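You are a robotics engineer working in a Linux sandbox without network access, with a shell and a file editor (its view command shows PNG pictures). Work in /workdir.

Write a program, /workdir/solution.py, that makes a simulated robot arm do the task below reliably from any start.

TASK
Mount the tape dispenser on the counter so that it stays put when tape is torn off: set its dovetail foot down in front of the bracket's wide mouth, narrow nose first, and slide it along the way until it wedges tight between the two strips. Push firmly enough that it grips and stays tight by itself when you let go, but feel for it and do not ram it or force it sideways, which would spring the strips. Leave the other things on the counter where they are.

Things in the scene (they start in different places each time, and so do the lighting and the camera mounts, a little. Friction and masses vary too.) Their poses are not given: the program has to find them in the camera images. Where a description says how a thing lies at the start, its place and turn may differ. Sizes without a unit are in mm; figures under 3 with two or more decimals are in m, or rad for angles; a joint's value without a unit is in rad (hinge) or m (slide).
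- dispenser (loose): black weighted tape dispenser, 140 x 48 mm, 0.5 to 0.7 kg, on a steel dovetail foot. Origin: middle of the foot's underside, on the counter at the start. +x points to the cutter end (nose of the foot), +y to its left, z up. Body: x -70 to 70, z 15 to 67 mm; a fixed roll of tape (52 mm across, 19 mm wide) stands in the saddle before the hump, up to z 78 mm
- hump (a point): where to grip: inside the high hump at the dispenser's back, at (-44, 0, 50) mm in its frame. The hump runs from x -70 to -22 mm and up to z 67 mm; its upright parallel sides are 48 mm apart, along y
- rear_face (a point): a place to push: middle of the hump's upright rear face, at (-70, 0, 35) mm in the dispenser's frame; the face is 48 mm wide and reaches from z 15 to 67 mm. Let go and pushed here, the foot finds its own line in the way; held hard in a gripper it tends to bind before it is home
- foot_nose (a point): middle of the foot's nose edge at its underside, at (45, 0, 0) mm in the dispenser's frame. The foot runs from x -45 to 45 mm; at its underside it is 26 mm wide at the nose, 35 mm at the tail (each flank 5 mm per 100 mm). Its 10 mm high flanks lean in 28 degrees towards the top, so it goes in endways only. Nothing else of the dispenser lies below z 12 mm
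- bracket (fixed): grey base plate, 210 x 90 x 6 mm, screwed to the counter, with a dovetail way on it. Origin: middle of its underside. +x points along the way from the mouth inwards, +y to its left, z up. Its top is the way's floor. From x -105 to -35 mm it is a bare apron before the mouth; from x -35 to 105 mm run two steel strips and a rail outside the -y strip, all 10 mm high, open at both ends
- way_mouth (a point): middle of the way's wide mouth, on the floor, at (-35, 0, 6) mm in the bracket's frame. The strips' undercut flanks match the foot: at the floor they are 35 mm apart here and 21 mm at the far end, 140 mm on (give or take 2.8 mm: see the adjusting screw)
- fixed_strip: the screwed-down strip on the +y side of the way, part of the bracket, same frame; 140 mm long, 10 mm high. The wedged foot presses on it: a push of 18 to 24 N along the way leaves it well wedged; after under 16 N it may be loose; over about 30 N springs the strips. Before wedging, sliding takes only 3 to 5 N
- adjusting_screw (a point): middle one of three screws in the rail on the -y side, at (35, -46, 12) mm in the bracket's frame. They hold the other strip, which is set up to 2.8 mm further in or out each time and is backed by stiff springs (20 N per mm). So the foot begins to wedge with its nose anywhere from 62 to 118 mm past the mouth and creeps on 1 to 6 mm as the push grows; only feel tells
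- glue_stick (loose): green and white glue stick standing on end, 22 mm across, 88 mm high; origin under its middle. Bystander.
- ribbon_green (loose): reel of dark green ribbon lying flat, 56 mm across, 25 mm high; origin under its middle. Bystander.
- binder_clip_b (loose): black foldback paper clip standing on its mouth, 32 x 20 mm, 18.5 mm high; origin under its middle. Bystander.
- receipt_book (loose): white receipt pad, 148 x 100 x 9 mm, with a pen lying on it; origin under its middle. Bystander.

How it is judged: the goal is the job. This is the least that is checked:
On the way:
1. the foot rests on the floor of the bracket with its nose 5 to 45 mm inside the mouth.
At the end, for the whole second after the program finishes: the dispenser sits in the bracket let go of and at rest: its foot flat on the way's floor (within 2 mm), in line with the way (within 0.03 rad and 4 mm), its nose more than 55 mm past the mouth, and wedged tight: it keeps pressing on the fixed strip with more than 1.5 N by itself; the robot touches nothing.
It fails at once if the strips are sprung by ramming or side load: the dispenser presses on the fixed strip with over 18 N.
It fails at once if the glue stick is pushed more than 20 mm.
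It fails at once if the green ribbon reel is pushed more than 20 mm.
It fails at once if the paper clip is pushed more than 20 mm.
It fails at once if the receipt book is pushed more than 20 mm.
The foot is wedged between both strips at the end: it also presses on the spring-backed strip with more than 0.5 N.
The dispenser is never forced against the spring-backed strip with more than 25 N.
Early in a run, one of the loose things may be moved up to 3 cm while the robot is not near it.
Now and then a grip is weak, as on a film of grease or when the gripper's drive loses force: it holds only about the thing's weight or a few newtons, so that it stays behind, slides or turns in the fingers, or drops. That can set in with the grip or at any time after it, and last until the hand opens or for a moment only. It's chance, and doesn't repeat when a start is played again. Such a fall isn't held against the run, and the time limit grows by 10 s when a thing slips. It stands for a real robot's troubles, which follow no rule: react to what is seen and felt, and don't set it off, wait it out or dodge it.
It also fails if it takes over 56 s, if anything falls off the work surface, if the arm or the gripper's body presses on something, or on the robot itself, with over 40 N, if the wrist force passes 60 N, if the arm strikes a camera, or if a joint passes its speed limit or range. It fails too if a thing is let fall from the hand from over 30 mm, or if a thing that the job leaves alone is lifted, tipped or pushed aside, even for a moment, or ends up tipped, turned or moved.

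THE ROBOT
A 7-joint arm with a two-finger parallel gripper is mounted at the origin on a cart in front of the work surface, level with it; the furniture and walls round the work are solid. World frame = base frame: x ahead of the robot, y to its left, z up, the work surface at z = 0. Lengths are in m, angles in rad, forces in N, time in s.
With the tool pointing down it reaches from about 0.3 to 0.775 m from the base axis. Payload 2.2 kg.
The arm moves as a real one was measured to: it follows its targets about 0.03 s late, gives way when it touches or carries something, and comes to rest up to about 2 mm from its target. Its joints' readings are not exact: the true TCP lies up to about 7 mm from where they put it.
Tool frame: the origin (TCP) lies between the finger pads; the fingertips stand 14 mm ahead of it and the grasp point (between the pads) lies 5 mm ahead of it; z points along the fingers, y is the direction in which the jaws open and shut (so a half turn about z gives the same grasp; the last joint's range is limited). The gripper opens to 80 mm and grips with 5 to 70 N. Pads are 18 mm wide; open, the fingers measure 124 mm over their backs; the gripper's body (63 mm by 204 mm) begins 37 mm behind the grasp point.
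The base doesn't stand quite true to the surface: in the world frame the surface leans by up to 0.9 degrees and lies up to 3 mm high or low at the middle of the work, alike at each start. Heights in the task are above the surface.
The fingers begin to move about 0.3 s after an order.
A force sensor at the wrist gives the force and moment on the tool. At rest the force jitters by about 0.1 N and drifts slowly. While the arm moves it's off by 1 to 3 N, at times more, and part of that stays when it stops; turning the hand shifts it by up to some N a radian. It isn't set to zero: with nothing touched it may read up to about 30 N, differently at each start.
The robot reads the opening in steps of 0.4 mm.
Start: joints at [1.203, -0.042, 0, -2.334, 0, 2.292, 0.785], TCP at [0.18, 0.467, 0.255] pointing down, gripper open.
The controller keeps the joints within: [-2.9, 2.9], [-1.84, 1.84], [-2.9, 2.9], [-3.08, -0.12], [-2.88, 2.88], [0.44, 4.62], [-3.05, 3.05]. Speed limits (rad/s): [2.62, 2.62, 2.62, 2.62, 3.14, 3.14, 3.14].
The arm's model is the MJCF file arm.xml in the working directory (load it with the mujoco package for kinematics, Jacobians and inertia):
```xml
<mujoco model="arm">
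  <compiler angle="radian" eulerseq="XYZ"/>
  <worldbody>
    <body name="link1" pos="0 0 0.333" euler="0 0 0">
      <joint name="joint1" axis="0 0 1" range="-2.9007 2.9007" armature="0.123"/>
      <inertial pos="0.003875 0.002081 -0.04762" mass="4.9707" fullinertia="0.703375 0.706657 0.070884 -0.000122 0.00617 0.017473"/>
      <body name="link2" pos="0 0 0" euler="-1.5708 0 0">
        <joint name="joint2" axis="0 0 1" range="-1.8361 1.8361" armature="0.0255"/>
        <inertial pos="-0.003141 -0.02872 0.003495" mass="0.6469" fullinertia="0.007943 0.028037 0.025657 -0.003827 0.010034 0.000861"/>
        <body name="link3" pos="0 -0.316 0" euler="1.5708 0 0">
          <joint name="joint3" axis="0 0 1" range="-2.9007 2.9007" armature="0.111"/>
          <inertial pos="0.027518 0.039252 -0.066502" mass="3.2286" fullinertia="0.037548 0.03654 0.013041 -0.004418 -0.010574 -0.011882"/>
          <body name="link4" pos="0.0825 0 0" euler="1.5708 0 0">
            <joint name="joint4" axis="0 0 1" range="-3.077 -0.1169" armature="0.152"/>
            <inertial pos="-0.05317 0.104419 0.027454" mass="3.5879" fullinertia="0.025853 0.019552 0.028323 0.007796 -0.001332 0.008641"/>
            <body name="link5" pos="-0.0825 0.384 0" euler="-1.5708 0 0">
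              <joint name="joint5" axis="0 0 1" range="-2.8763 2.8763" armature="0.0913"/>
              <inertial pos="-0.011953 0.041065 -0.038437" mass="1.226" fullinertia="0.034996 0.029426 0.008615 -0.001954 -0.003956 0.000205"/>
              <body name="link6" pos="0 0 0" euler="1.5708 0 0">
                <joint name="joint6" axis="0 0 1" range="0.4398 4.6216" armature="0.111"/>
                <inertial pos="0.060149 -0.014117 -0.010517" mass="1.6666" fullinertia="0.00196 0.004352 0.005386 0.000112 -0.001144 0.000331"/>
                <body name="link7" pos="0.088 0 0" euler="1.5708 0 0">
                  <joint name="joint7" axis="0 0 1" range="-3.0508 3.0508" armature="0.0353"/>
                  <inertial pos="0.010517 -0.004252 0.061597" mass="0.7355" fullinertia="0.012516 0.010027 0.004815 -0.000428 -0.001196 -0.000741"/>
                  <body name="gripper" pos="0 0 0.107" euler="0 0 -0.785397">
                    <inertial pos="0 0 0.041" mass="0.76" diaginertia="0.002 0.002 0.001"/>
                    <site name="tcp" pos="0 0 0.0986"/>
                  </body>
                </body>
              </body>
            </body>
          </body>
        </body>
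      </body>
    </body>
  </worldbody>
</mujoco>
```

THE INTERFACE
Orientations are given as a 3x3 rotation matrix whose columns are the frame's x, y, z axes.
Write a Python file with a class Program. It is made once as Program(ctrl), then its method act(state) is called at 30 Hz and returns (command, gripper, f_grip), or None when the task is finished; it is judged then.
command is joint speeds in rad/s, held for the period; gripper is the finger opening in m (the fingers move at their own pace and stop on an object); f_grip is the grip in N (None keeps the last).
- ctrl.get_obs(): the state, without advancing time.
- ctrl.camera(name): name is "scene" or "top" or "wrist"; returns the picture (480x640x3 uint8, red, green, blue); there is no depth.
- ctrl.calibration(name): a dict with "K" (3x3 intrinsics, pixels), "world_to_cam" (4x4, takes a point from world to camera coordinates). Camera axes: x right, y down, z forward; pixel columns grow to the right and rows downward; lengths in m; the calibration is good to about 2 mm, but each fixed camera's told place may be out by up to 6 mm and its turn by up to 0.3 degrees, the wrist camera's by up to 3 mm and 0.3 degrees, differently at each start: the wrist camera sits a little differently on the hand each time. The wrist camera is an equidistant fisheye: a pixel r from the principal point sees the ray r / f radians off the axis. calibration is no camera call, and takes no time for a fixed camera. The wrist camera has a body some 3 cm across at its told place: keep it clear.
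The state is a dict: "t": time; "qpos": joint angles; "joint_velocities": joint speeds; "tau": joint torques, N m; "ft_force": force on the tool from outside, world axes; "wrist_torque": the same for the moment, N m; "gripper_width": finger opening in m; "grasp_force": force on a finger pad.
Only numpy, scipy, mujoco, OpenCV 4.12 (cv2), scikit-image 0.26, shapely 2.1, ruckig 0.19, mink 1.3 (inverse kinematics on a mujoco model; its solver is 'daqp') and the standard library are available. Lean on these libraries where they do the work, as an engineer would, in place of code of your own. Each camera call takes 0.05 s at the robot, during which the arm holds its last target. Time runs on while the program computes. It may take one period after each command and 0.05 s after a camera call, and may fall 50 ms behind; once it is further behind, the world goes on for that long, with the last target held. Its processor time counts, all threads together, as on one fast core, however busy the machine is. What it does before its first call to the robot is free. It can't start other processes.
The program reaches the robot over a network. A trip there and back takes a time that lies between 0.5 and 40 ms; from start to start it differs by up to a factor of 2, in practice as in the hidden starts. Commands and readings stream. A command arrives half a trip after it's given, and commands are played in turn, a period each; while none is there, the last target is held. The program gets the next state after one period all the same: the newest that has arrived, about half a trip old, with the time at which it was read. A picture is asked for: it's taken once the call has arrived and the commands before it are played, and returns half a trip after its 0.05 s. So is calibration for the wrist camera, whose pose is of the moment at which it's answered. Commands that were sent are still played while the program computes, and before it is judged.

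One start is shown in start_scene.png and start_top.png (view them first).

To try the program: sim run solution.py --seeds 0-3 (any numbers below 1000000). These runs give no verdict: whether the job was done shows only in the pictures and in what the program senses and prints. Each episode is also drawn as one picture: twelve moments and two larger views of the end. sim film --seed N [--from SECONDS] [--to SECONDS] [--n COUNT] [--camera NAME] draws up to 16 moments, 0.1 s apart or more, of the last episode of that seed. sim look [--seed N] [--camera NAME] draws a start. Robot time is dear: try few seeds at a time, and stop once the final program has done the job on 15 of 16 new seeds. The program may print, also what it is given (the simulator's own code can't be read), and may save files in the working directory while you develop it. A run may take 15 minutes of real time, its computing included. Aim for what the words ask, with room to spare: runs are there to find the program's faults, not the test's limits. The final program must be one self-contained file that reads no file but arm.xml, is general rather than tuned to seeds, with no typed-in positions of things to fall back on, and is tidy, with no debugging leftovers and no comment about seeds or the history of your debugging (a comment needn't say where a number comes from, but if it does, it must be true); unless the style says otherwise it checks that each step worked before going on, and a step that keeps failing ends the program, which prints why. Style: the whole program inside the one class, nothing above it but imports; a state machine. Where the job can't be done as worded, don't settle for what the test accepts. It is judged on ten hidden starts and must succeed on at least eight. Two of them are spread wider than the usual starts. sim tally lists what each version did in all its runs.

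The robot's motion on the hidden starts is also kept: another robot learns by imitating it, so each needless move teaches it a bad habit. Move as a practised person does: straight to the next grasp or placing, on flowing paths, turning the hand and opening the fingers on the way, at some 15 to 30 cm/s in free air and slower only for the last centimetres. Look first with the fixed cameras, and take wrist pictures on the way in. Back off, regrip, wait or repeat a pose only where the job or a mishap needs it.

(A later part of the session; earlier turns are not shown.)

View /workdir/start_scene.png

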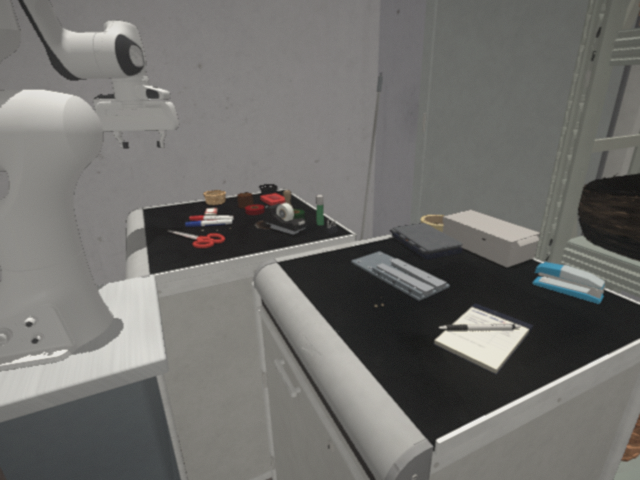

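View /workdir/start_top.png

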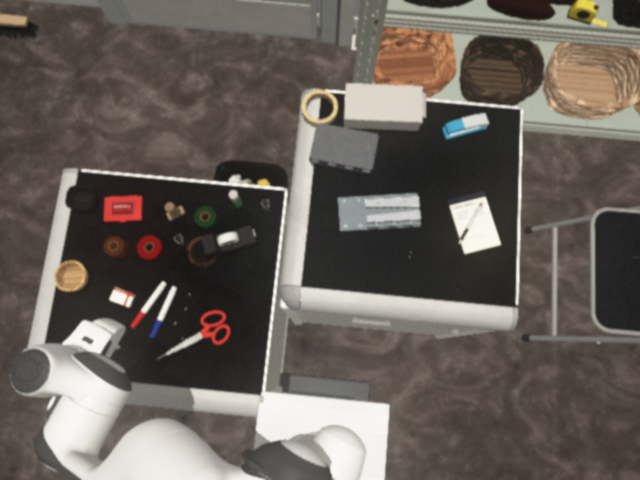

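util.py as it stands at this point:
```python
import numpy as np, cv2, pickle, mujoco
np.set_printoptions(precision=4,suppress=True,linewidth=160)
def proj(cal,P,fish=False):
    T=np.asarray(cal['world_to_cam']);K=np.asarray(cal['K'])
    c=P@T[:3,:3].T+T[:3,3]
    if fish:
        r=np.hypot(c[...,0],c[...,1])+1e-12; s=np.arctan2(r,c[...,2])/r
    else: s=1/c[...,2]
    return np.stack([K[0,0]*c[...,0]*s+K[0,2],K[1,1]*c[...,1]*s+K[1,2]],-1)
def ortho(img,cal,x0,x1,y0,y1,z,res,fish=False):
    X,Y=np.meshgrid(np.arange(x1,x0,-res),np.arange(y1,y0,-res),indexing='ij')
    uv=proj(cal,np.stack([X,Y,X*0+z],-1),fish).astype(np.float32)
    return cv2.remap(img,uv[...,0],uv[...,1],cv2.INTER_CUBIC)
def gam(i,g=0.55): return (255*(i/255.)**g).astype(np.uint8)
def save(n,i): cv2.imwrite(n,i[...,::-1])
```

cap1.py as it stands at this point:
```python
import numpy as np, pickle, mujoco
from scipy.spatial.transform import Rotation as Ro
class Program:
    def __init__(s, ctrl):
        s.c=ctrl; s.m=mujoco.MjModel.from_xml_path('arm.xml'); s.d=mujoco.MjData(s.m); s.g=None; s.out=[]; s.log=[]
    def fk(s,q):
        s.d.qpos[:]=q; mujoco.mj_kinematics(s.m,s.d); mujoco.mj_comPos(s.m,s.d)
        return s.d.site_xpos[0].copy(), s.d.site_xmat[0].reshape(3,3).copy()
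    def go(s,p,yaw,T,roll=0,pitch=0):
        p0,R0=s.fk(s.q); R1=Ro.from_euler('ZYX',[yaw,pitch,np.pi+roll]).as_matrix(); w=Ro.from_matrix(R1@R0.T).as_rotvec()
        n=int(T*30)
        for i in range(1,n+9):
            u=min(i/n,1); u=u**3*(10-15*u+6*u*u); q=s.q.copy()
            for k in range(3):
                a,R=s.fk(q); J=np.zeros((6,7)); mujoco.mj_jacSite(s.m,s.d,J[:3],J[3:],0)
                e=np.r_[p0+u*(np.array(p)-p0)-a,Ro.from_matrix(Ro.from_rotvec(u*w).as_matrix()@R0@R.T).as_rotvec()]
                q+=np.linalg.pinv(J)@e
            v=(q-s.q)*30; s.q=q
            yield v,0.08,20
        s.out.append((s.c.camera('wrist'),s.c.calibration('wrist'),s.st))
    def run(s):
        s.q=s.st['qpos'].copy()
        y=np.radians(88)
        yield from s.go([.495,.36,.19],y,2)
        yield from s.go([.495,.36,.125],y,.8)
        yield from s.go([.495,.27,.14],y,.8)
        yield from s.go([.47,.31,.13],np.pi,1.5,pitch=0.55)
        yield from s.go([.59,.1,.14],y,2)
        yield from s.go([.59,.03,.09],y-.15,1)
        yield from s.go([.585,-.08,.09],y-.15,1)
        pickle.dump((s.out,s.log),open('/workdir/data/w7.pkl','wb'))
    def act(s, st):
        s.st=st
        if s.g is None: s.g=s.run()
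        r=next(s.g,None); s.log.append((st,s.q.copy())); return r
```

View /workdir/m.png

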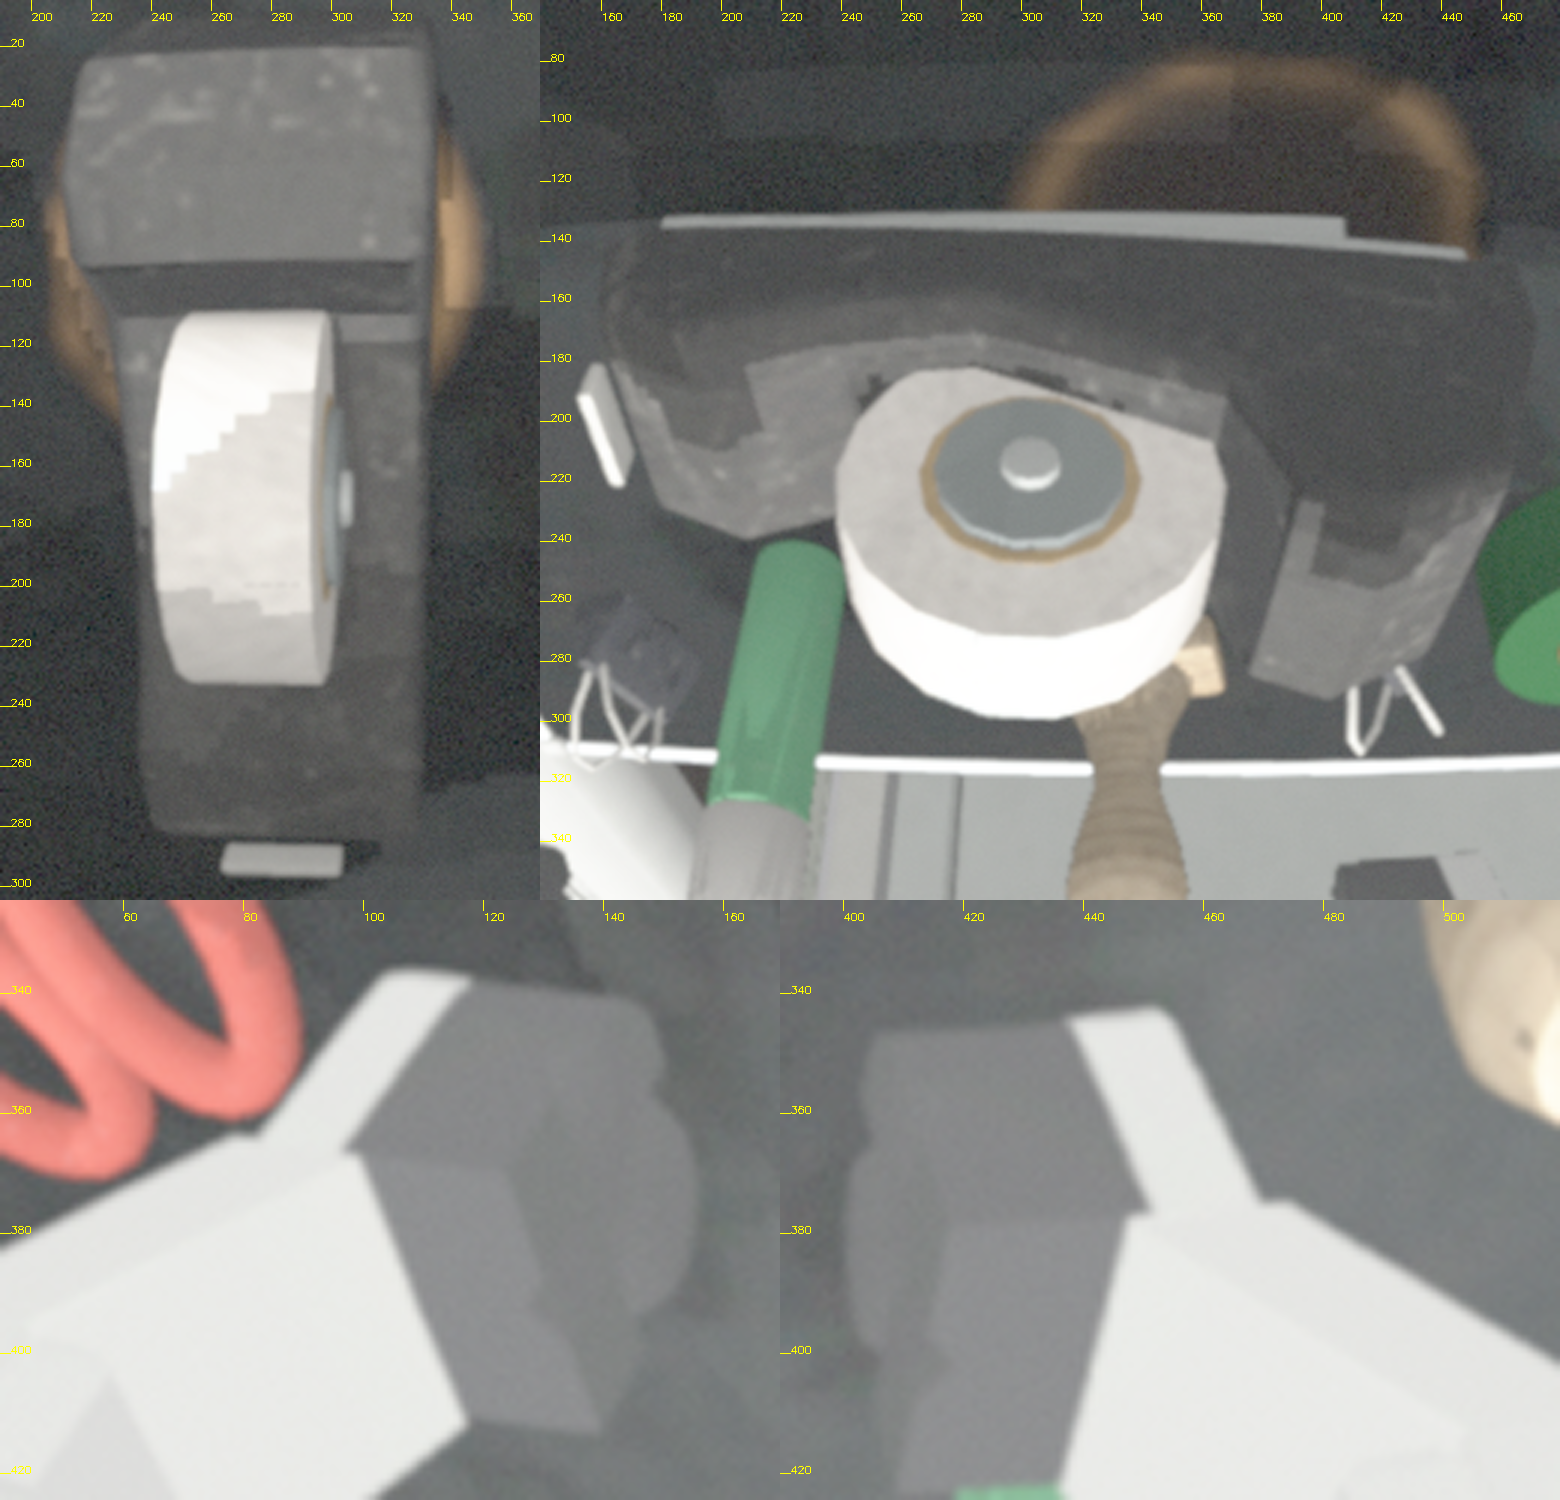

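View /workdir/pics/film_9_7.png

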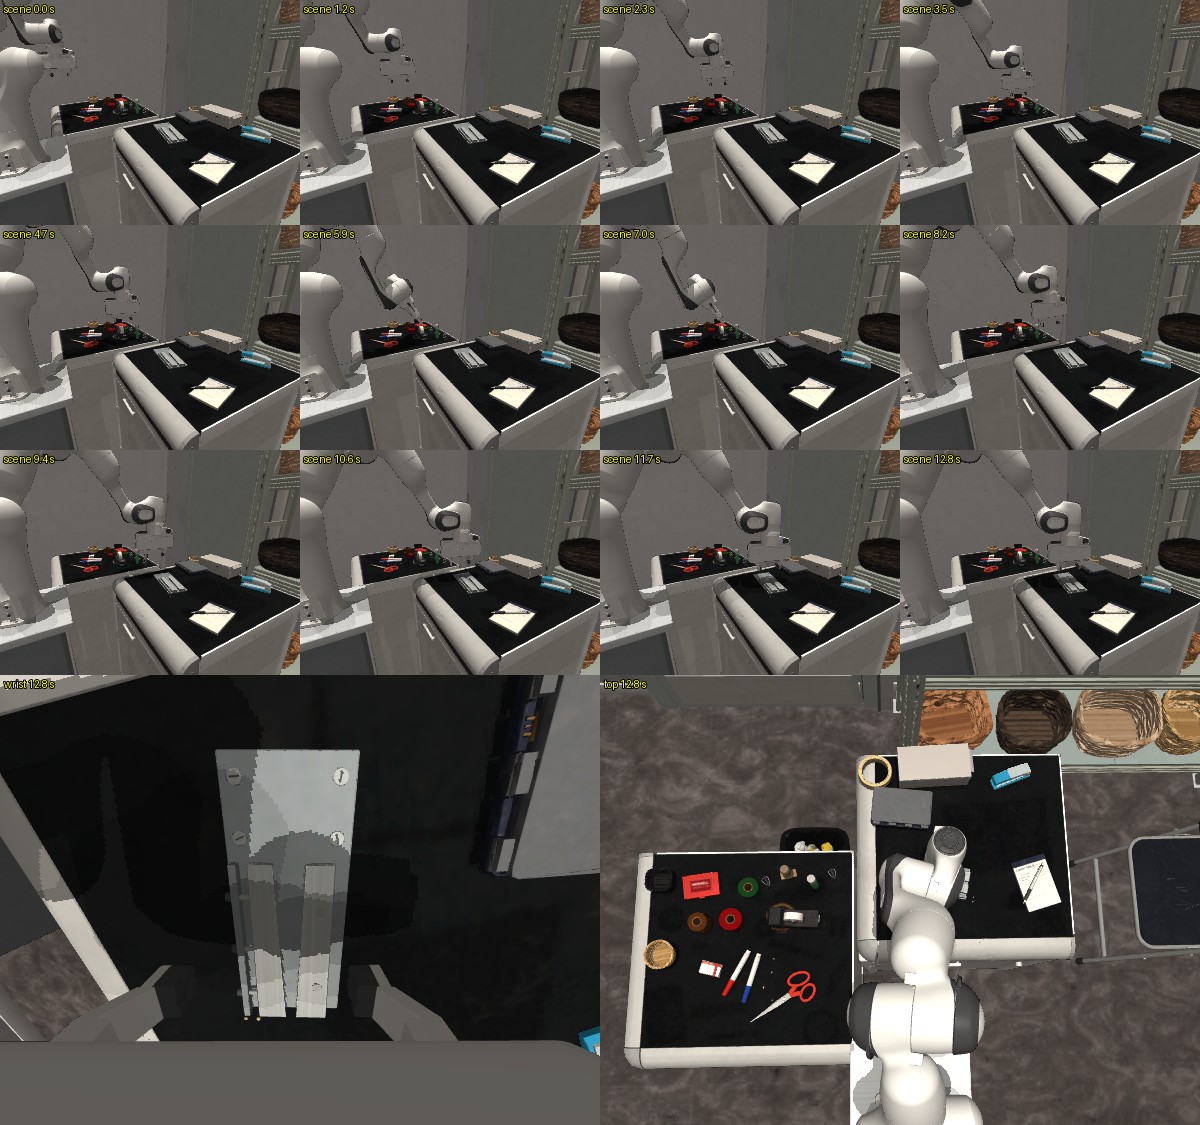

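```bash
cd /workdir; cat > tri.py <<'E'
from util import *
from scipy.optimize import least_squares
from scipy.spatial.transform import Rotation as Ro
o,l=pickle.load(open('data/w7.pkl','rb'))
m=mujoco.MjModel.from_xml_path('arm.xml');D=mujoco.MjData(m)
def fk(q):
    D.qpos[:]=q;mujoco.mj_forward(m,D);T=np.eye(4);T[:3,:3]=D.site_xmat[0].reshape(3,3);T[:3,3]=D.site_xpos[0];return T
M=np.linalg.inv(fk(o[1][2]['qpos']))@np.linalg.inv(o[1][1]['world_to_cam']);K=o[1][1]['K'];print(M)
# fingers over the starts
ref=cv2.cvtColor(o[1][0],cv2.COLOR_RGB2GRAY)
L=np.array([(118,337.5),(96.5,366),(99.5,367),(117.5,412),(104,336),(82,364),(40,382.5)]);Rr=np.array([(437,344.5),(451.5,377),(447,377.5),(436,424),(453.5,342),(470,375),(519,399.5)])
R=[]
for i in range(8):
    d=pickle.load(open(f'data/start{i}.pkl','rb'));g=cv2.cvtColor(d['wrist'][0],cv2.COLOR_RGB2GRAY);sh=[]
    R.append(d['wrist'][0][300:])
    for P in (L,Rr):
        mk=np.zeros_like(ref);cv2.polylines(mk,[np.int32(P[:4]*[1,1]+[[0,4],[0,0],[0,0],[0,-6]])],False,255,9)
        x,y,w,h=cv2.boundingRect(mk);r=cv2.matchTemplate(g[y-25:y+h+25,x-25:x+w+25],ref[y:y+h,x:x+w],cv2.TM_CCOEFF_NORMED,mask=mk[y:y+h,x:x+w])
        sh.append(np.array(cv2.minMaxLoc(np.nan_to_num(r,posinf=0))[3])-25)
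    cal={'K':K,'world_to_cam':np.linalg.inv(M)}
    pts=[least_squares(lambda p:(proj(cal,np.array([p*[1,-1,1],p]),True)-[a+sh[0],b+sh[1]]).ravel(),[.01,.05,0]).x for a,b in zip(L,Rr)]
    def hit(uv,x):
        r=(uv-K[:2,2])/K[0,0];t=np.linalg.norm(r);v=M[:3,:3]@np.r_[np.sin(t)*r/t,np.cos(t)];return M[:3,3]+v*(x-M[0,3])/v[0]
    print(i,sh,hit(L[0]+sh[0],.009)*1e3,hit(Rr[0]+sh[1],.009)*1e3)
save('m.png',np.vstack([np.hstack(R[i:i+2]) for i in range(0,8,2)]))
names=['hr','hm','hf','c0','c1','nose','hub']
obs=[(2,'hr',-1,217,25),(2,'hr',1,328,21),(2,'hm',-1,210,62),(2,'hm',1,330,60),(2,'hf',-1,217,93),(2,'hf',1,327,91),(2,'c0',-1,264,286),(2,'c0',1,304,286),(2,'c1',-1,263,296.5),(2,'c1',1,303.5,297),(2,'nose',-1,240,281),(2,'nose',1,328,281),(2,'hub',1,307,171),
(3,'hub',-1,303,213),(3,'hf',-1,392,227),(3,'hf',1,376,284),(3,'hm',1,402,292),(3,'hr',1,434,279),(3,'hr',-1,460,222),(3,'c1',-1,152,192),(3,'c1',1,164,222),(3,'c0',-1,160,181),(3,'nose',1,181,228),
(1,'c1',-1,276,433),(1,'c1',1,310,433),(0,'c1',-1,285,367),(0,'c1',1,312,367),(1,'hr',-1,229,253),(1,'hr',1,338,253),(0,'hr',-1,253,205),(0,'hr',1,335,206)]
def res(p):
    Rz=Ro.from_euler('z',p[3]).as_matrix();r=[]
    def pr(v,P):
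        T=o[v][1]['world_to_cam'].copy();T[:3,3]+=p[4:7];return proj({'K':K,'world_to_cam':T},Rz@P+p[:3],True)
    G=p[7:].reshape(-1,3)
    for v,n,s,a,b in obs: r+=list(pr(v,G[names.index(n)]*[1,s,1])-[a,b])
    r+=list(pr(3,np.array([.045,-.013,0]))-[181,132])*0+list(pr(3,np.array([-.045,-.0175,0]))-[407,132])
    return np.r_[r,p[4:7]/.003]
s=least_squares(res,np.r_[.495,.315,0,-1.6,0,0,0,np.tile([0,.02,.05],7)]);print(s.x[:7],np.abs(s.fun).max())
for n,g in zip(names,s.x[7:].reshape(-1,3)):print(n,g*1e3)
t=np.array([a['t'] for a,_ in l]);F=np.array([a['ft_force'] for a,_ in l]);E=np.array([fk(a['qpos'])[:3,3]-fk(q)[:3,3] for a,q in l])
print(np.c_[t,F-F[0],E*1e3][::9]);print(np.diff(t)[60:75])
E
python3 tri.py; python3 -c "import matplotlib;print('mpl')"
```

View /workdir/m.png

```text
[[-0.0002 -0.9355 -0.3532  0.0765]
 [ 1.      0.0002 -0.001   0.014 ]
 [ 0.001  -0.3532  0.9355 -0.0798]
 [ 0.      0.      0.      1.    ]]
0 [array([6, 6]), array([7, 4])] [  9.     -45.7605   5.6373] [ 9.     49.3339  6.3228]
1 [array([-3,  2]), array([-4,  3])] [  9.     -49.8116   7.1582] [ 9.     46.1757  7.112 ]
2 [array([6, 4]), array([3, 4])] [  9.     -46.2291   6.6337] [ 9.     48.1386  6.4412]
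3 [array([1, 1]), array([5, 0])] [  9.     -48.6742   7.8895] [ 9.     49.2552  8.3   ]
4 [array([ 6, -7]), array([ 1, -8])] [  9.     -48.9573  12.3864] [ 9.     49.0969 12.4141]
5 [array([  5, -10]), array([  6, -10])] [  9.     -50.1105  13.9901] [ 9.     50.9479 13.3083]
6 [array([2, 3]), array([9, 2])] [  9.     -47.8348   6.9242] [ 9.     50.2001  7.2144]
7 [array([-1,  0]), array([1, 0])] [  9.     -49.6235   8.2962] [ 9.     48.0437  8.4154]
[ 0.4908  0.3189  0.0077 -1.615   0.0006 -0.0003  0.0006] 3.398951718439662
hr [-57.4966  21.6449  59.478 ]
hm [-41.611   22.5067  66.16  ]
hf [-29.3932  21.0246  63.088 ]
c0 [69.5923 10.6838 32.0604]
c1 [71.9135 10.4085 39.0974]
nose [67.0817 23.4643 31.7309]
hub [ 4.0222 13.1712 51.384 ]
[[  0.       0.       0.       0.      -0.0142   0.0048   0.0029]
 [  0.2917  -1.0351   0.2249   0.1827  -7.8011   2.4557   2.1879]
 [  0.5917  -1.3453  -0.0468  -0.2362 -17.5566   4.7468   3.6634]
 [  0.8917  -0.6314  -0.0454  -0.511  -22.7065   5.6853   4.9964]
 [  1.1917   0.3631  -0.287   -0.2058 -21.2145   4.6486   4.3553]
 [  1.4917   0.7226   0.1165   0.2199 -12.5497   2.3776   1.7806]
 [  1.7917   0.5374  -1.1035   0.4154  -2.6454  -0.0437   0.0302]
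 [  2.0917  -0.1926   0.273    0.0085  -0.0575  -0.3137  -0.2598]
 [  2.475   -0.2573   0.3081   0.4725  -0.086   -0.3382   3.7796]
 [  2.775    0.4693  -0.115    0.2007  -0.5685  -0.4441  12.4331]
 [  3.075    0.0864  -0.1174  -1.3648  -0.0461  -0.3622  -0.3755]
 [  3.375   -0.0073   0.0863   0.1914   0.1732  -0.0634  -0.4299]
 [  3.7583  -0.7969   1.9016  -0.1897   0.595   16.0287  -3.792 ]
 [  4.0583   0.6328  -0.1982  -0.5659   1.8222  10.3096  -1.5068]
 [  4.3583  -0.1022   0.291    0.1843   0.2743  -0.3744   0.1489]
 [  4.7417  -0.1678   0.2187  -0.1283   0.2296  -0.194    0.2232]
 [  5.0417   0.3125   0.3129  -0.0222   2.6472  -1.5577   0.5692]
 [  5.3417   0.1443  -0.9014  -0.7254   3.2779  -0.9896   0.9487]
 [  5.6417  -0.5776   0.2979  -0.439    1.2875  -0.8538   1.2808]
 [  5.9417  -1.7734  -0.352   -0.9708  -0.4687  -1.1475  -0.0708]
 [  6.2417  -0.9694   0.0656  -0.2304  -0.1419  -0.3601   0.2958]
 [  6.625   -0.9831   0.0222  -0.062   -0.7205   0.6635   0.2536]
 [  6.925   -1.4559   0.2927  -0.4925  -3.0769   7.4711  -1.3573]
 [  7.225   -1.2691   0.7428   0.8998  -6.4606  11.9805  -1.0791]
 [  7.525   -0.851    0.2846   0.0458  -8.9689  12.4878  -0.7175]
 [  7.825    0.2858   0.2411  -1.0451  -7.4929   8.801   -0.3516]
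 [  8.125   -0.1271   0.0789   0.1842  -3.5387   3.0304  -0.0039]
 [  8.425   -0.0139   0.1259   0.0017  -0.3277  -0.6266   0.0621]
 [  8.725   -0.0538   0.1424   0.1357  -0.2312  -0.5756   0.0889]
 [  9.1083  -0.0613   1.2302  -0.3028  -0.5233   7.5731   5.5554]
 [  9.4083  -0.5967   0.5521  -0.1349  -0.354    9.2558   7.1208]
 [  9.7083  -0.1944  -0.3063  -0.5661  -0.1005   1.0147   1.0359]
 [ 10.0083   0.0139   0.167    0.1694   0.0223  -0.3993  -0.2107]
 [ 10.3917  -0.4333   0.9652   0.2822   0.5342   7.9836  -0.143 ]
 [ 10.6917  -1.2181   0.9154   0.4388   1.49    15.2166  -0.8144]
 [ 10.9917   0.6621  -0.3893  -0.0519  -0.4154   4.5072   0.0007]
 [ 11.2917  -0.0713   0.0055  -0.1709  -0.4567  -0.4102   0.0908]]
[0.0333 0.0333 0.0334 0.0333 0.0333 0.0334 0.0333 0.0333 0.1167 0.0333 0.0334 0.0333 0.0333 0.0334 0.0333]
Traceback (most recent call last):
  File "<string>", line 1, in <module>
    import matplotlib;print('mpl')
    ^^^^^^^^^^^^^^^^^
ModuleNotFoundError: No module named 'matplotlib'
```

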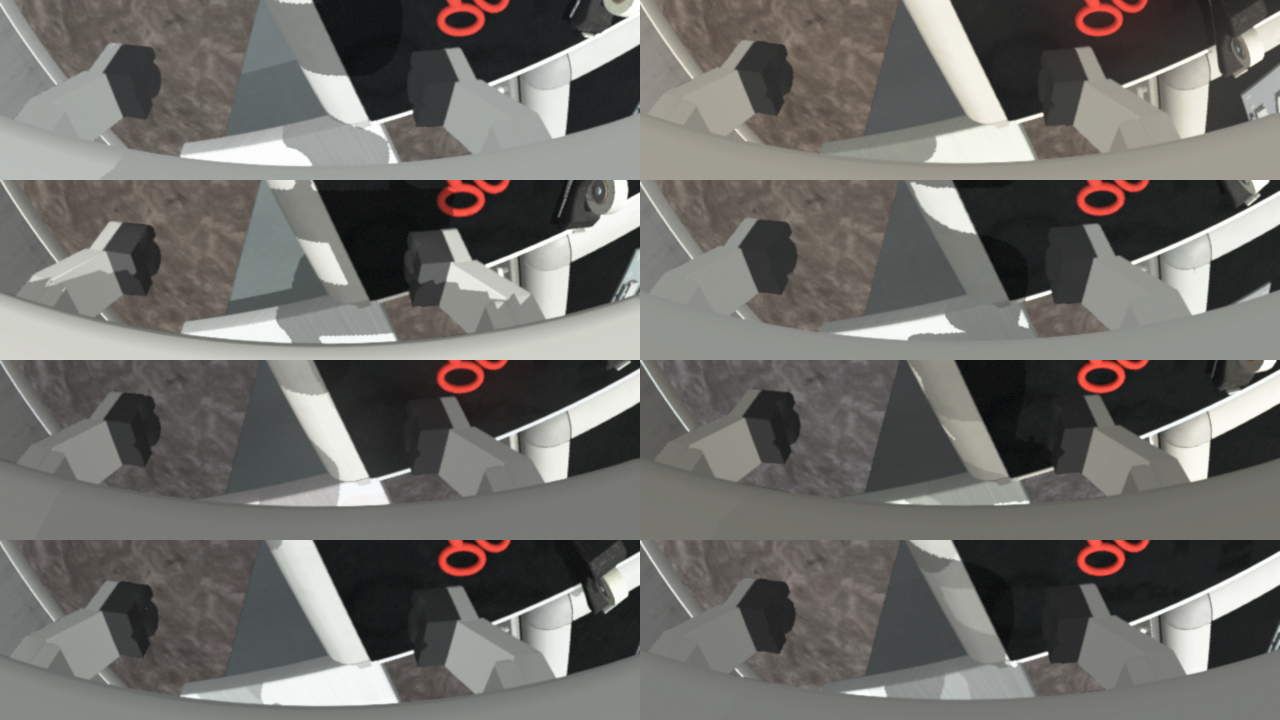

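```bash
cd /workdir; python3 - <<'E'
s=open('cap1.py').read()
a=s.index("        y=np.radians(88)");b=s.index("        pickle.dump")
s=s[:a]+'''        y=np.pi-1.615; f=np.array([np.cos(-1.615),np.sin(-1.615),0]); g=np.array([.4908,.3189,.061])-.038*f
        s.w=.02
        yield from s.go(g+[0,0,.08],y,2)
        s.w=.08
        yield from s.go(g+[0,0,.07],y,1)
        yield from s.go(g,y,.8)
        s.w=0
        yield from s.go(g,y,.8)
        yield from s.go(g+[0,0,.025],y,.6)
        yield from s.go([.48,.16,.088],y,1.2)
        yield from s.go([.585,.065,.088],y-.12,1.2)
        yield from s.go([.5,.0,.088],y-.12,1.)
        yield from s.go([.5,.0,.053],y-.12,2.)
        s.w=.08
        yield from s.go([.5,.0,.053],y-.12,.6)
'''+s[b:].replace('w7','g7')
s=s.replace("v,0.08,20","v,s.w,65")
open('cap2.py','w').write(s)
E
sim run cap2.py --seeds 7; cat >> util.py <<'E'
m=mujoco.MjModel.from_xml_path('arm.xml');D=mujoco.MjData(m)
def fk(q):
    D.qpos[:]=q;mujoco.mj_forward(m,D);T=np.eye(4);T[:3,:3]=D.site_xmat[0].reshape(3,3);T[:3,3]=D.site_xpos[0];return T
def grid(R,n):
    R=list(R)+[R[0]*0]*(-len(R)%n);return np.vstack([np.hstack(R[i:i+n]) for i in range(0,len(R),n)])
E
python3 -c "
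from util import *
o,l=pickle.load(open('data/g7.pkl','rb'))
save('m.png',grid([gam(o[i][0],.6) for i in (0,1,2,3,4,6)],3))
for a,q in l[70::5]: print('%.2f'%a['t'],(fk(q)[:3,3]*1e3).round(0),((fk(a['qpos'])-fk(q))[:3,3]*1e3).round(1),(a['ft_force']-l[0][0]['ft_force']).round(1),(a['wrist_torque']-l[0][0]['wrist_torque']).round(2),round(a['gripper_width']*1e3,1),round(a['grasp_force'],1))
"
```

View /workdir/m.png

```text
seed 7: ran (16.0 s)
  peaks (forces smoothed over 0.04 s; joint_speed as a share of its limit): {'wrist_N': 20.51, 'joint_speed': 0.31}
seed 7 drawn, picture: /workdir/pics/film_10_7.png
1 run
2.41 [492. 357. 141.] [-0.1 -0.3 -0.1] [-0.1  0.3 -0.1] [-0.01  0.    0.06] 20.0 0.0
2.58 [492. 357. 140.] [-0.1 -0.3  1. ] [-0.4  0.3  0.1] [-0.    0.01  0.05] 20.0 0.0
2.74 [492. 357. 137.] [-0.6 -0.7  1.7] [0.5 0.3 0. ] [0.01 0.   0.05] 24.6 0.0
2.91 [492. 357. 134.] [-0.7 -0.7  1.8] [-0.2  0.2  0. ] [0.02 0.   0.04] 40.8 0.0
3.08 [492. 357. 132.] [-0.7 -0.7  1.1] [ 0.  -0.  -0.4] [ 0.01 -0.01  0.04] 57.5 0.0
3.24 [492. 357. 131.] [-0.6 -0.7  0.4] [-0.  -0.  -0.1] [0.   0.02 0.04] 74.1 0.0
3.41 [492. 357. 131.] [-0.6 -0.6  0.3] [-0.2  0.2  0.1] [-0.01  0.01  0.05] 79.8 0.0
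3.58 [492. 357. 131.] [-0.6 -0.6  0.3] [-0.3  0.1  0. ] [-0.02  0.    0.04] 80.1 0.0
3.83 [492. 357. 126.] [-0.7 -0.6  4.5] [-0.1  0.2  0.5] [-0.   -0.02  0.05] 80.1 0.0
3.99 [492. 357. 107.] [-1.  -0.8 13.9] [ 0.7 -0.1  1.3] [ 0.   -0.    0.05] 80.1 0.0
4.16 [492. 357.  80.] [-1.4 -1.2 11.9] [-1.1 -1.3  0.3] [-0.02  0.02  0.03] 80.1 0.0
4.33 [492. 357.  63.] [-1.1 -1.   3.6] [-0.4  0.2 -0.8] [-0.01  0.01  0.02] 80.1 0.0
4.49 [492. 357.  61.] [-0.5 -0.7 -1.5] [ 0.1  0.2 -0.7] [-0.02  0.02  0.02] 80.1 0.0
4.66 [492. 357.  61.] [ 0.3  0.  -0.4] [-0.1  0.2 -0. ] [ 0.01 -0.02  0.05] 80.1 0.0
4.91 [492. 357.  61.] [ 0.3  0.  -0.4] [-0.2  0.1  0. ] [-0.    0.    0.06] 80.1 0.0
5.08 [492. 357.  61.] [ 0.3  0.  -0.4] [-0.1  0.4  0.2] [0.   0.   0.05] 80.1 0.0
5.24 [492. 357.  61.] [ 0.3  0.  -0.4] [-0.2  0.3  0.1] [-0.01 -0.    0.04] 75.2 0.0
5.41 [492. 357.  61.] [ 0.3 -0.  -0.4] [-0.2  0.2  0.1] [-0.01  0.01  0.04] 59.3 0.0
5.58 [492. 357.  61.] [ 0.4  0.1 -0.3] [ 0.5  0.1 -0.8] [-0.07 -0.17  0.05] 46.9 64.8
5.74 [492. 357.  61.] [ 0.4  0.1 -0.3] [ 0.3  0.4 -0.5] [ 0.04 -0.07  0.02] 46.9 64.8
5.91 [492. 357.  61.] [ 0.4  0.  -0.3] [ 0.2  0.4 -0.4] [ 0.03 -0.09  0.04] 46.9 64.8
6.16 [492. 357.  66.] [ 0.5  0.1 -5.4] [ 0.4 -0.  -3.2] [-0.03 -0.13  0.07] 46.9 64.8
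6.33 [492. 357.  79.] [  0.2   0.5 -12.2] [-0.2  0.  -7.1] [ 0.18 -0.02  0.04] 46.9 64.7
6.49 [492. 357.  86.] [ 0.4  0.9 -3.6] [-0.   0.8 -4. ] [ 0.19 -0.06  0.05] 46.9 64.7
6.66 [492. 357.  86.] [-0.4 -0.3 -2.2] [ 0.3  0.  -5.5] [ 0.16 -0.06  0.04] 46.9 64.7
6.83 [492. 357.  86.] [-1.  -0.3 -3.4] [ 0.1  0.3 -5.8] [ 0.22 -0.07  0.05] 46.9 64.7
7.08 [492. 353.  86.] [-0.5  3.7 -3.4] [-0.1  0.7 -5.7] [ 0.27 -0.04  0.07] 46.9 64.7
7.24 [491. 330.  86.] [ 0.7 16.4 -4.3] [-0.2  2.7 -5.4] [ 0.53 -0.05  0.06] 46.9 64.7
7.41 [488. 289.  87.] [ 2.3 23.1 -4.2] [-0.6  1.4 -6.1] [ 0.42 -0.02  0.04] 46.9 64.7
7.58 [485. 238.  87.] [ 3.1 23.  -3.6] [ 0.1  0.8 -5.8] [ 0.25 -0.04  0.06] 46.9 64.7
7.74 [482. 194.  88.] [ 2.1 16.9 -3.4] [ 0.4 -0.3 -6.7] [ 0.09 -0.01  0.04] 46.9 64.7
7.91 [480. 167.  88.] [ 1.   6.4 -3. ] [-0.2 -1.2 -5.8] [-0.05 -0.03  0.05] 46.9 64.7
8.07 [480. 160.  88.] [-0.1 -0.9 -2.8] [-0.3 -0.9 -5.7] [-0.   -0.02  0.05] 46.9 64.7
8.24 [480. 160.  88.] [-0.4 -0.8 -2.9] [-0.1  0.1 -6. ] [ 0.21 -0.04  0.05] 46.9 64.7
8.41 [480. 160.  88.] [-0.4 -0.7 -2.9] [-0.2  0.3 -5.9] [ 0.17 -0.05  0.05] 46.9 64.7
8.66 [484. 157.  88.] [-4.1  2.6 -2.8] [-0.3  0.6 -6.1] [ 0.25 -0.01  0.04] 46.9 64.7
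8.82 [498. 144.  88.] [-11.3   8.9  -1.6] [-1.   1.7 -5.5] [0.37 0.1  0.05] 46.9 64.7
8.99 [522. 122.  88.] [-14.5  10.2  -2.2] [-0.3  1.4 -6. ] [0.26 0.04 0.03] 46.9 64.7
9.16 [549.  98.  88.] [-14.5  10.1  -2.2] [ 1.4  0.3 -6.3] [ 0.21 -0.04  0.03] 46.9 64.7
9.32 [571.  78.  88.] [-10.8   6.5  -2.4] [ 1.2 -0.4 -6.1] [ 0.11 -0.14  0.03] 46.9 64.7
9.49 [583.  67.  88.] [-4.9  1.8 -2.8] [ 0.5 -0.8 -5.6] [ 0.06 -0.19  0.05] 46.9 64.7
9.66 [585.  65.  88.] [-1.  -0.6 -2.9] [ 0.5 -0.1 -5.7] [ 0.12 -0.13  0.03] 46.9 64.7
9.82 [585.  65.  88.] [-0.9 -0.5 -2.9] [-0.2  0.2 -5.7] [ 0.19 -0.05  0.02] 46.9 64.7
10.07 [585.  65.  88.] [-0.7 -0.3 -2.9] [-0.3  0.2 -5.8] [ 0.19 -0.06  0.03] 46.9 64.7
10.24 [578.  59.  88.] [ 5.5  4.7 -3.4] [ 1.2  1.2 -5.7] [ 0.3  -0.27  0.03] 46.9 64.7
10.41 [558.  44.  88.] [12.4  9.7 -4.3] [ 0.6  0.8 -5.4] [ 0.31 -0.23  0.04] 46.9 64.7
10.57 [532.  24.  88.] [13.3  9.2 -3.4] [ 0.   0.  -4.6] [ 0.17 -0.09  0.02] 46.9 64.7
10.74 [510.   8.  88.] [ 8.7  6.1 -3.2] [-1.2 -0.1 -5.5] [0.11 0.02 0.02] 46.9 64.7
10.91 [501.   1.  88.] [ 1.6  1.4 -2.9] [-1.3 -0.4 -5.8] [0.06 0.07 0.02] 46.9 64.7
11.07 [500.  -0.  88.] [-1.1 -0.2 -2.8] [-0.2  0.5 -5.9] [ 0.18 -0.02  0.03] 46.9 64.7
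11.24 [500.   0.  88.] [-1.1 -0.2 -2.7] [ 0.1  0.1 -5.9] [ 0.14 -0.09  0.02] 46.9 64.7
11.49 [500.   0.  88.] [-1.1 -0.2 -2.6] [ 0.1  0.3 -5.9] [ 0.17 -0.09  0.02] 46.9 64.7
11.66 [500.   0.  87.] [-1.1 -0.2 -1.8] [ 0.1  0.2 -5.8] [ 0.16 -0.08  0.04] 46.9 64.7
11.82 [500.  -0.  85.] [-1.2 -0.1 -0.2] [ 0.1  0.  -5.9] [ 0.16 -0.09  0.02] 46.9 64.7
11.99 [500.  -0.  81.] [-1.6 -0.   0.1] [ 0.2  0.2 -5.8] [ 0.15 -0.07  0.02] 46.9 64.7
12.16 [500.   0.  77.] [-2.   0.1  0.5] [ 0.   0.3 -5.6] [ 0.17 -0.08  0.03] 46.9 64.7
12.32 [500.   0.  72.] [-1.9 -0.1  0.8] [-0.1  0.2 -5.8] [ 0.17 -0.08  0.04] 46.9 64.7
12.49 [500.   0.  66.] [-2.   0.1  0.6] [-0.3  0.2 -5.7] [ 0.19 -0.07  0.04] 46.9 64.7
12.66 [500.  -0.  61.] [-1.9 -0.   0.3] [-0.   0.5 -6. ] [ 0.17 -0.07  0.01] 46.9 64.7
12.82 [500.  -0.  57.] [-1.7  0.3  1.6] [-3.1  0.4  2.4] [-0.06  0.71 -0.06] 46.9 64.7
12.99 [500.   0.  55.] [-1.7  0.3  4.2] [-5.8  0.6 11.8] [-0.07  1.51 -0.09] 46.9 64.8
13.16 [500.  -0.  53.] [-1.7  0.3  5.4] [-7.4  0.4 17.1] [-0.11  1.99 -0.11] 46.9 64.8
13.32 [500.  -0.  53.] [-1.7  0.3  5.7] [-7.9  0.4 18.7] [-0.13  2.13 -0.11] 46.9 64.8
13.49 [500.  -0.  53.] [-1.7  0.3  5.7] [-8.1  0.4 19. ] [-0.13  2.13 -0.11] 46.9 64.8
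13.66 [500.   0.  53.] [-1.7  0.3  5.7] [-8.2  0.5 19. ] [-0.13  2.17 -0.1 ] 46.9 64.8
13.91 [500.  -0.  53.] [-1.7  0.3  5.7] [-8.2  0.4 19. ] [-0.13  2.14 -0.09] 46.9 64.8
14.07 [500.   0.  53.] [-1.8  0.3  5.6] [-1.7  0.2  6.4] [0.05 0.24 0.11] 47.6 5.2
14.24 [500.  -0.  53.] [-0.7 -0.2 -1.4] [-0.6  0.  -0.8] [-0.01  0.01  0.03] 61.2 0.0
14.41 [500.   0.  53.] [ 0.5  0.1 -0.3] [0.  0.1 0.2] [ 0.01 -0.01  0.02] 77.1 0.0
14.57 [500.  -0.  53.] [ 0.5  0.  -0.1] [-0.2  0.  -0. ] [-0.   -0.01  0.02] 79.8 0.0
```

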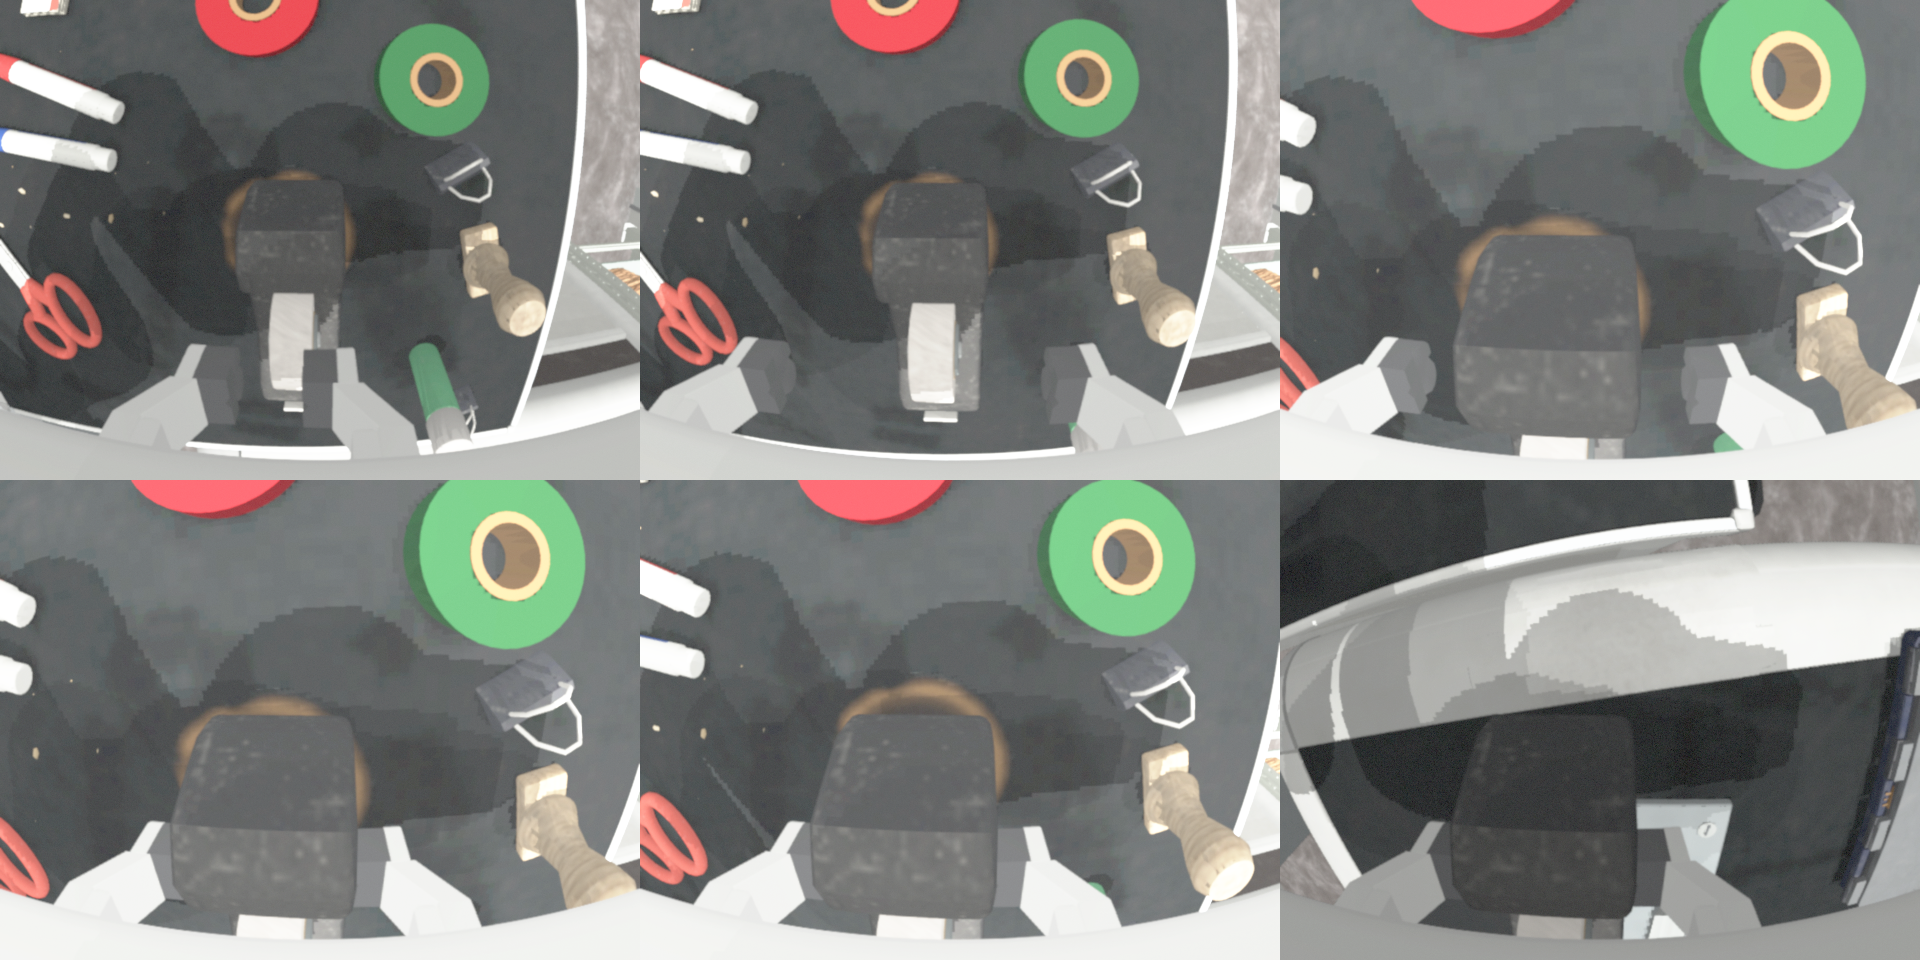

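```bash
cd /workdir; cat > fing.py <<'E'
from util import *
from scipy.optimize import least_squares
from scipy.ndimage import map_coordinates as mc
o,l=pickle.load(open('data/g7.pkl','rb'))
M=np.linalg.inv(fk(o[1][2]['qpos']))@np.linalg.inv(o[1][1]['world_to_cam']);K=o[1][1]['K'];cal={'K':K,'world_to_cam':np.linalg.inv(M)}
L=np.array([(82,364),(103.5,336),(118,337.5),(96.5,366),(99.5,367),(117.5,412)]);Rr=np.array([(470,375),(453.5,342),(437,344.5),(451.5,377),(447,377.5),(436,424)])
G=np.array([least_squares(lambda p:np.r_[(proj(cal,np.array([p*[1,-1,1],p]),True)-[a,b]).ravel()],[.01,.05,0]).x for a,b in zip(L,Rr)])-[0,.04025,0]
print(G*1e3)
G=np.array([least_squares(lambda p:np.r_[(proj(cal,np.array([p*[1,-1,1],p]),True)-[a,b]).ravel(),(p[1]-y)*1e4],[.01,.05,0]).x for a,b,y in zip(L,Rr,[.0545,.0545,.050,.050,.049,.049])])-[0,.04025,0]
segs=[(0,1),(1,2),(2,3),(4,5)];u=np.linspace(.2,.8,6)[:,None]
def pts(G,w,s,e=0): return proj(cal,np.vstack([(G[a]+(u+e)*(G[b]-G[a])+[0,w/2,0])*[1,s,1] for a,b in segs]),True)
for r in (7,4,2,2):
    ob=[]
    for i in (0,1,2,3,4,6):
        g=cv2.cvtColor(o[i][0],cv2.COLOR_RGB2GRAY).astype(float);w=o[i][2]['gripper_width']
        for s in (-1,1):
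            p=pts(G,w,s);t=pts(G,w,s,.01)-p;t/=np.linalg.norm(t,axis=1)[:,None];n=-s*np.c_[t[:,1],-t[:,0]]
            k=np.arange(-r,r,.1);f=lambda d:mc(g,(p[:,None]+(k+d)[None,:,None]*n[:,None])[...,::-1].transpose(2,0,1),order=3)
            ob.append((w,s,n,p+k[(f(-1)-f(1)).argmax(1)][:,None]*n))
    S=least_squares(lambda x:np.r_[np.concatenate([((pts(x.reshape(-1,3),w,s)-q)*n).sum(1) for w,s,n,q in ob]),(x-G.ravel())*300],G.ravel(),loss='soft_l1',f_scale=.5)
    G=S.x.reshape(-1,3);print(np.std(S.fun))
print(G*1e3);print(S.fun[:-18].reshape(12,4,6).mean(2))
d=pickle.load(open('data/start0.pkl','rb'));a=ortho(*d['top'],0.3,0.7,-0.3,0.5,0.03,0.001)
for n,(x,y) in dict(stain=(122,215),stamp=(50,112),stamp2=(78,122),rib=(222,137),glue=(190,85),clip=(131,162),body=(280,265),roll=(240,232),counter=(250,330),br=(530,70)).items(): print(n,a[y,x])
E
python3 fing.py
```

```text
[[ 12.6443  10.9814 -10.1928]
 [ 13.5124  10.1768   2.8704]
 [ 12.5807   5.6976   3.7414]
 [ 12.6959   5.9297 -10.2653]
 [ 13.0124   4.5534 -10.7359]
 [ -4.9315   5.0649 -10.2376]]
1.7840870059629839
1.5735562836629156
1.2056732654121267
1.216716967775014
[[ 10.8403  12.9672  -5.893 ]
 [ 10.6629  13.033    6.2159]
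 [ 10.8669   7.7912   6.1108]
 [ 11.0909   7.711   -4.7768]
 [  7.3787   6.1808  -8.7458]
 [-11.0123   7.159   -9.5822]]
[[-1.8779 -0.017   2.0104  1.6128]
 [-0.1698 -0.2498  0.9572  0.8562]
 [ 0.708   0.2825 -0.344  -0.3856]
 [ 2.0225 -0.3837 -1.8884 -1.5645]
 [ 0.3914  0.2658 -0.4273 -0.4689]
 [ 2.0225 -0.4337 -1.8884 -1.5979]
 [-1.476   0.1327  1.7838  1.1818]
 [ 0.9019 -0.4501 -0.3159 -0.4833]
 [-1.4927  0.1161  1.8005  0.9652]
 [ 0.9352 -0.4168 -0.3492 -0.45  ]
 [-1.3427  0.2327  1.8505  0.6985]
 [-1.8481  1.9999 -0.2825 -0.3667]]
stain [91 62 41]
stamp [181 151 121]
stamp2 [95 79 61]
rib [29 72 34]
glue [46 86 55]
clip [80 76 74]
body [59 57 54]
roll [255 254 252]
counter [19 17 19]
br [204 209 206]
```

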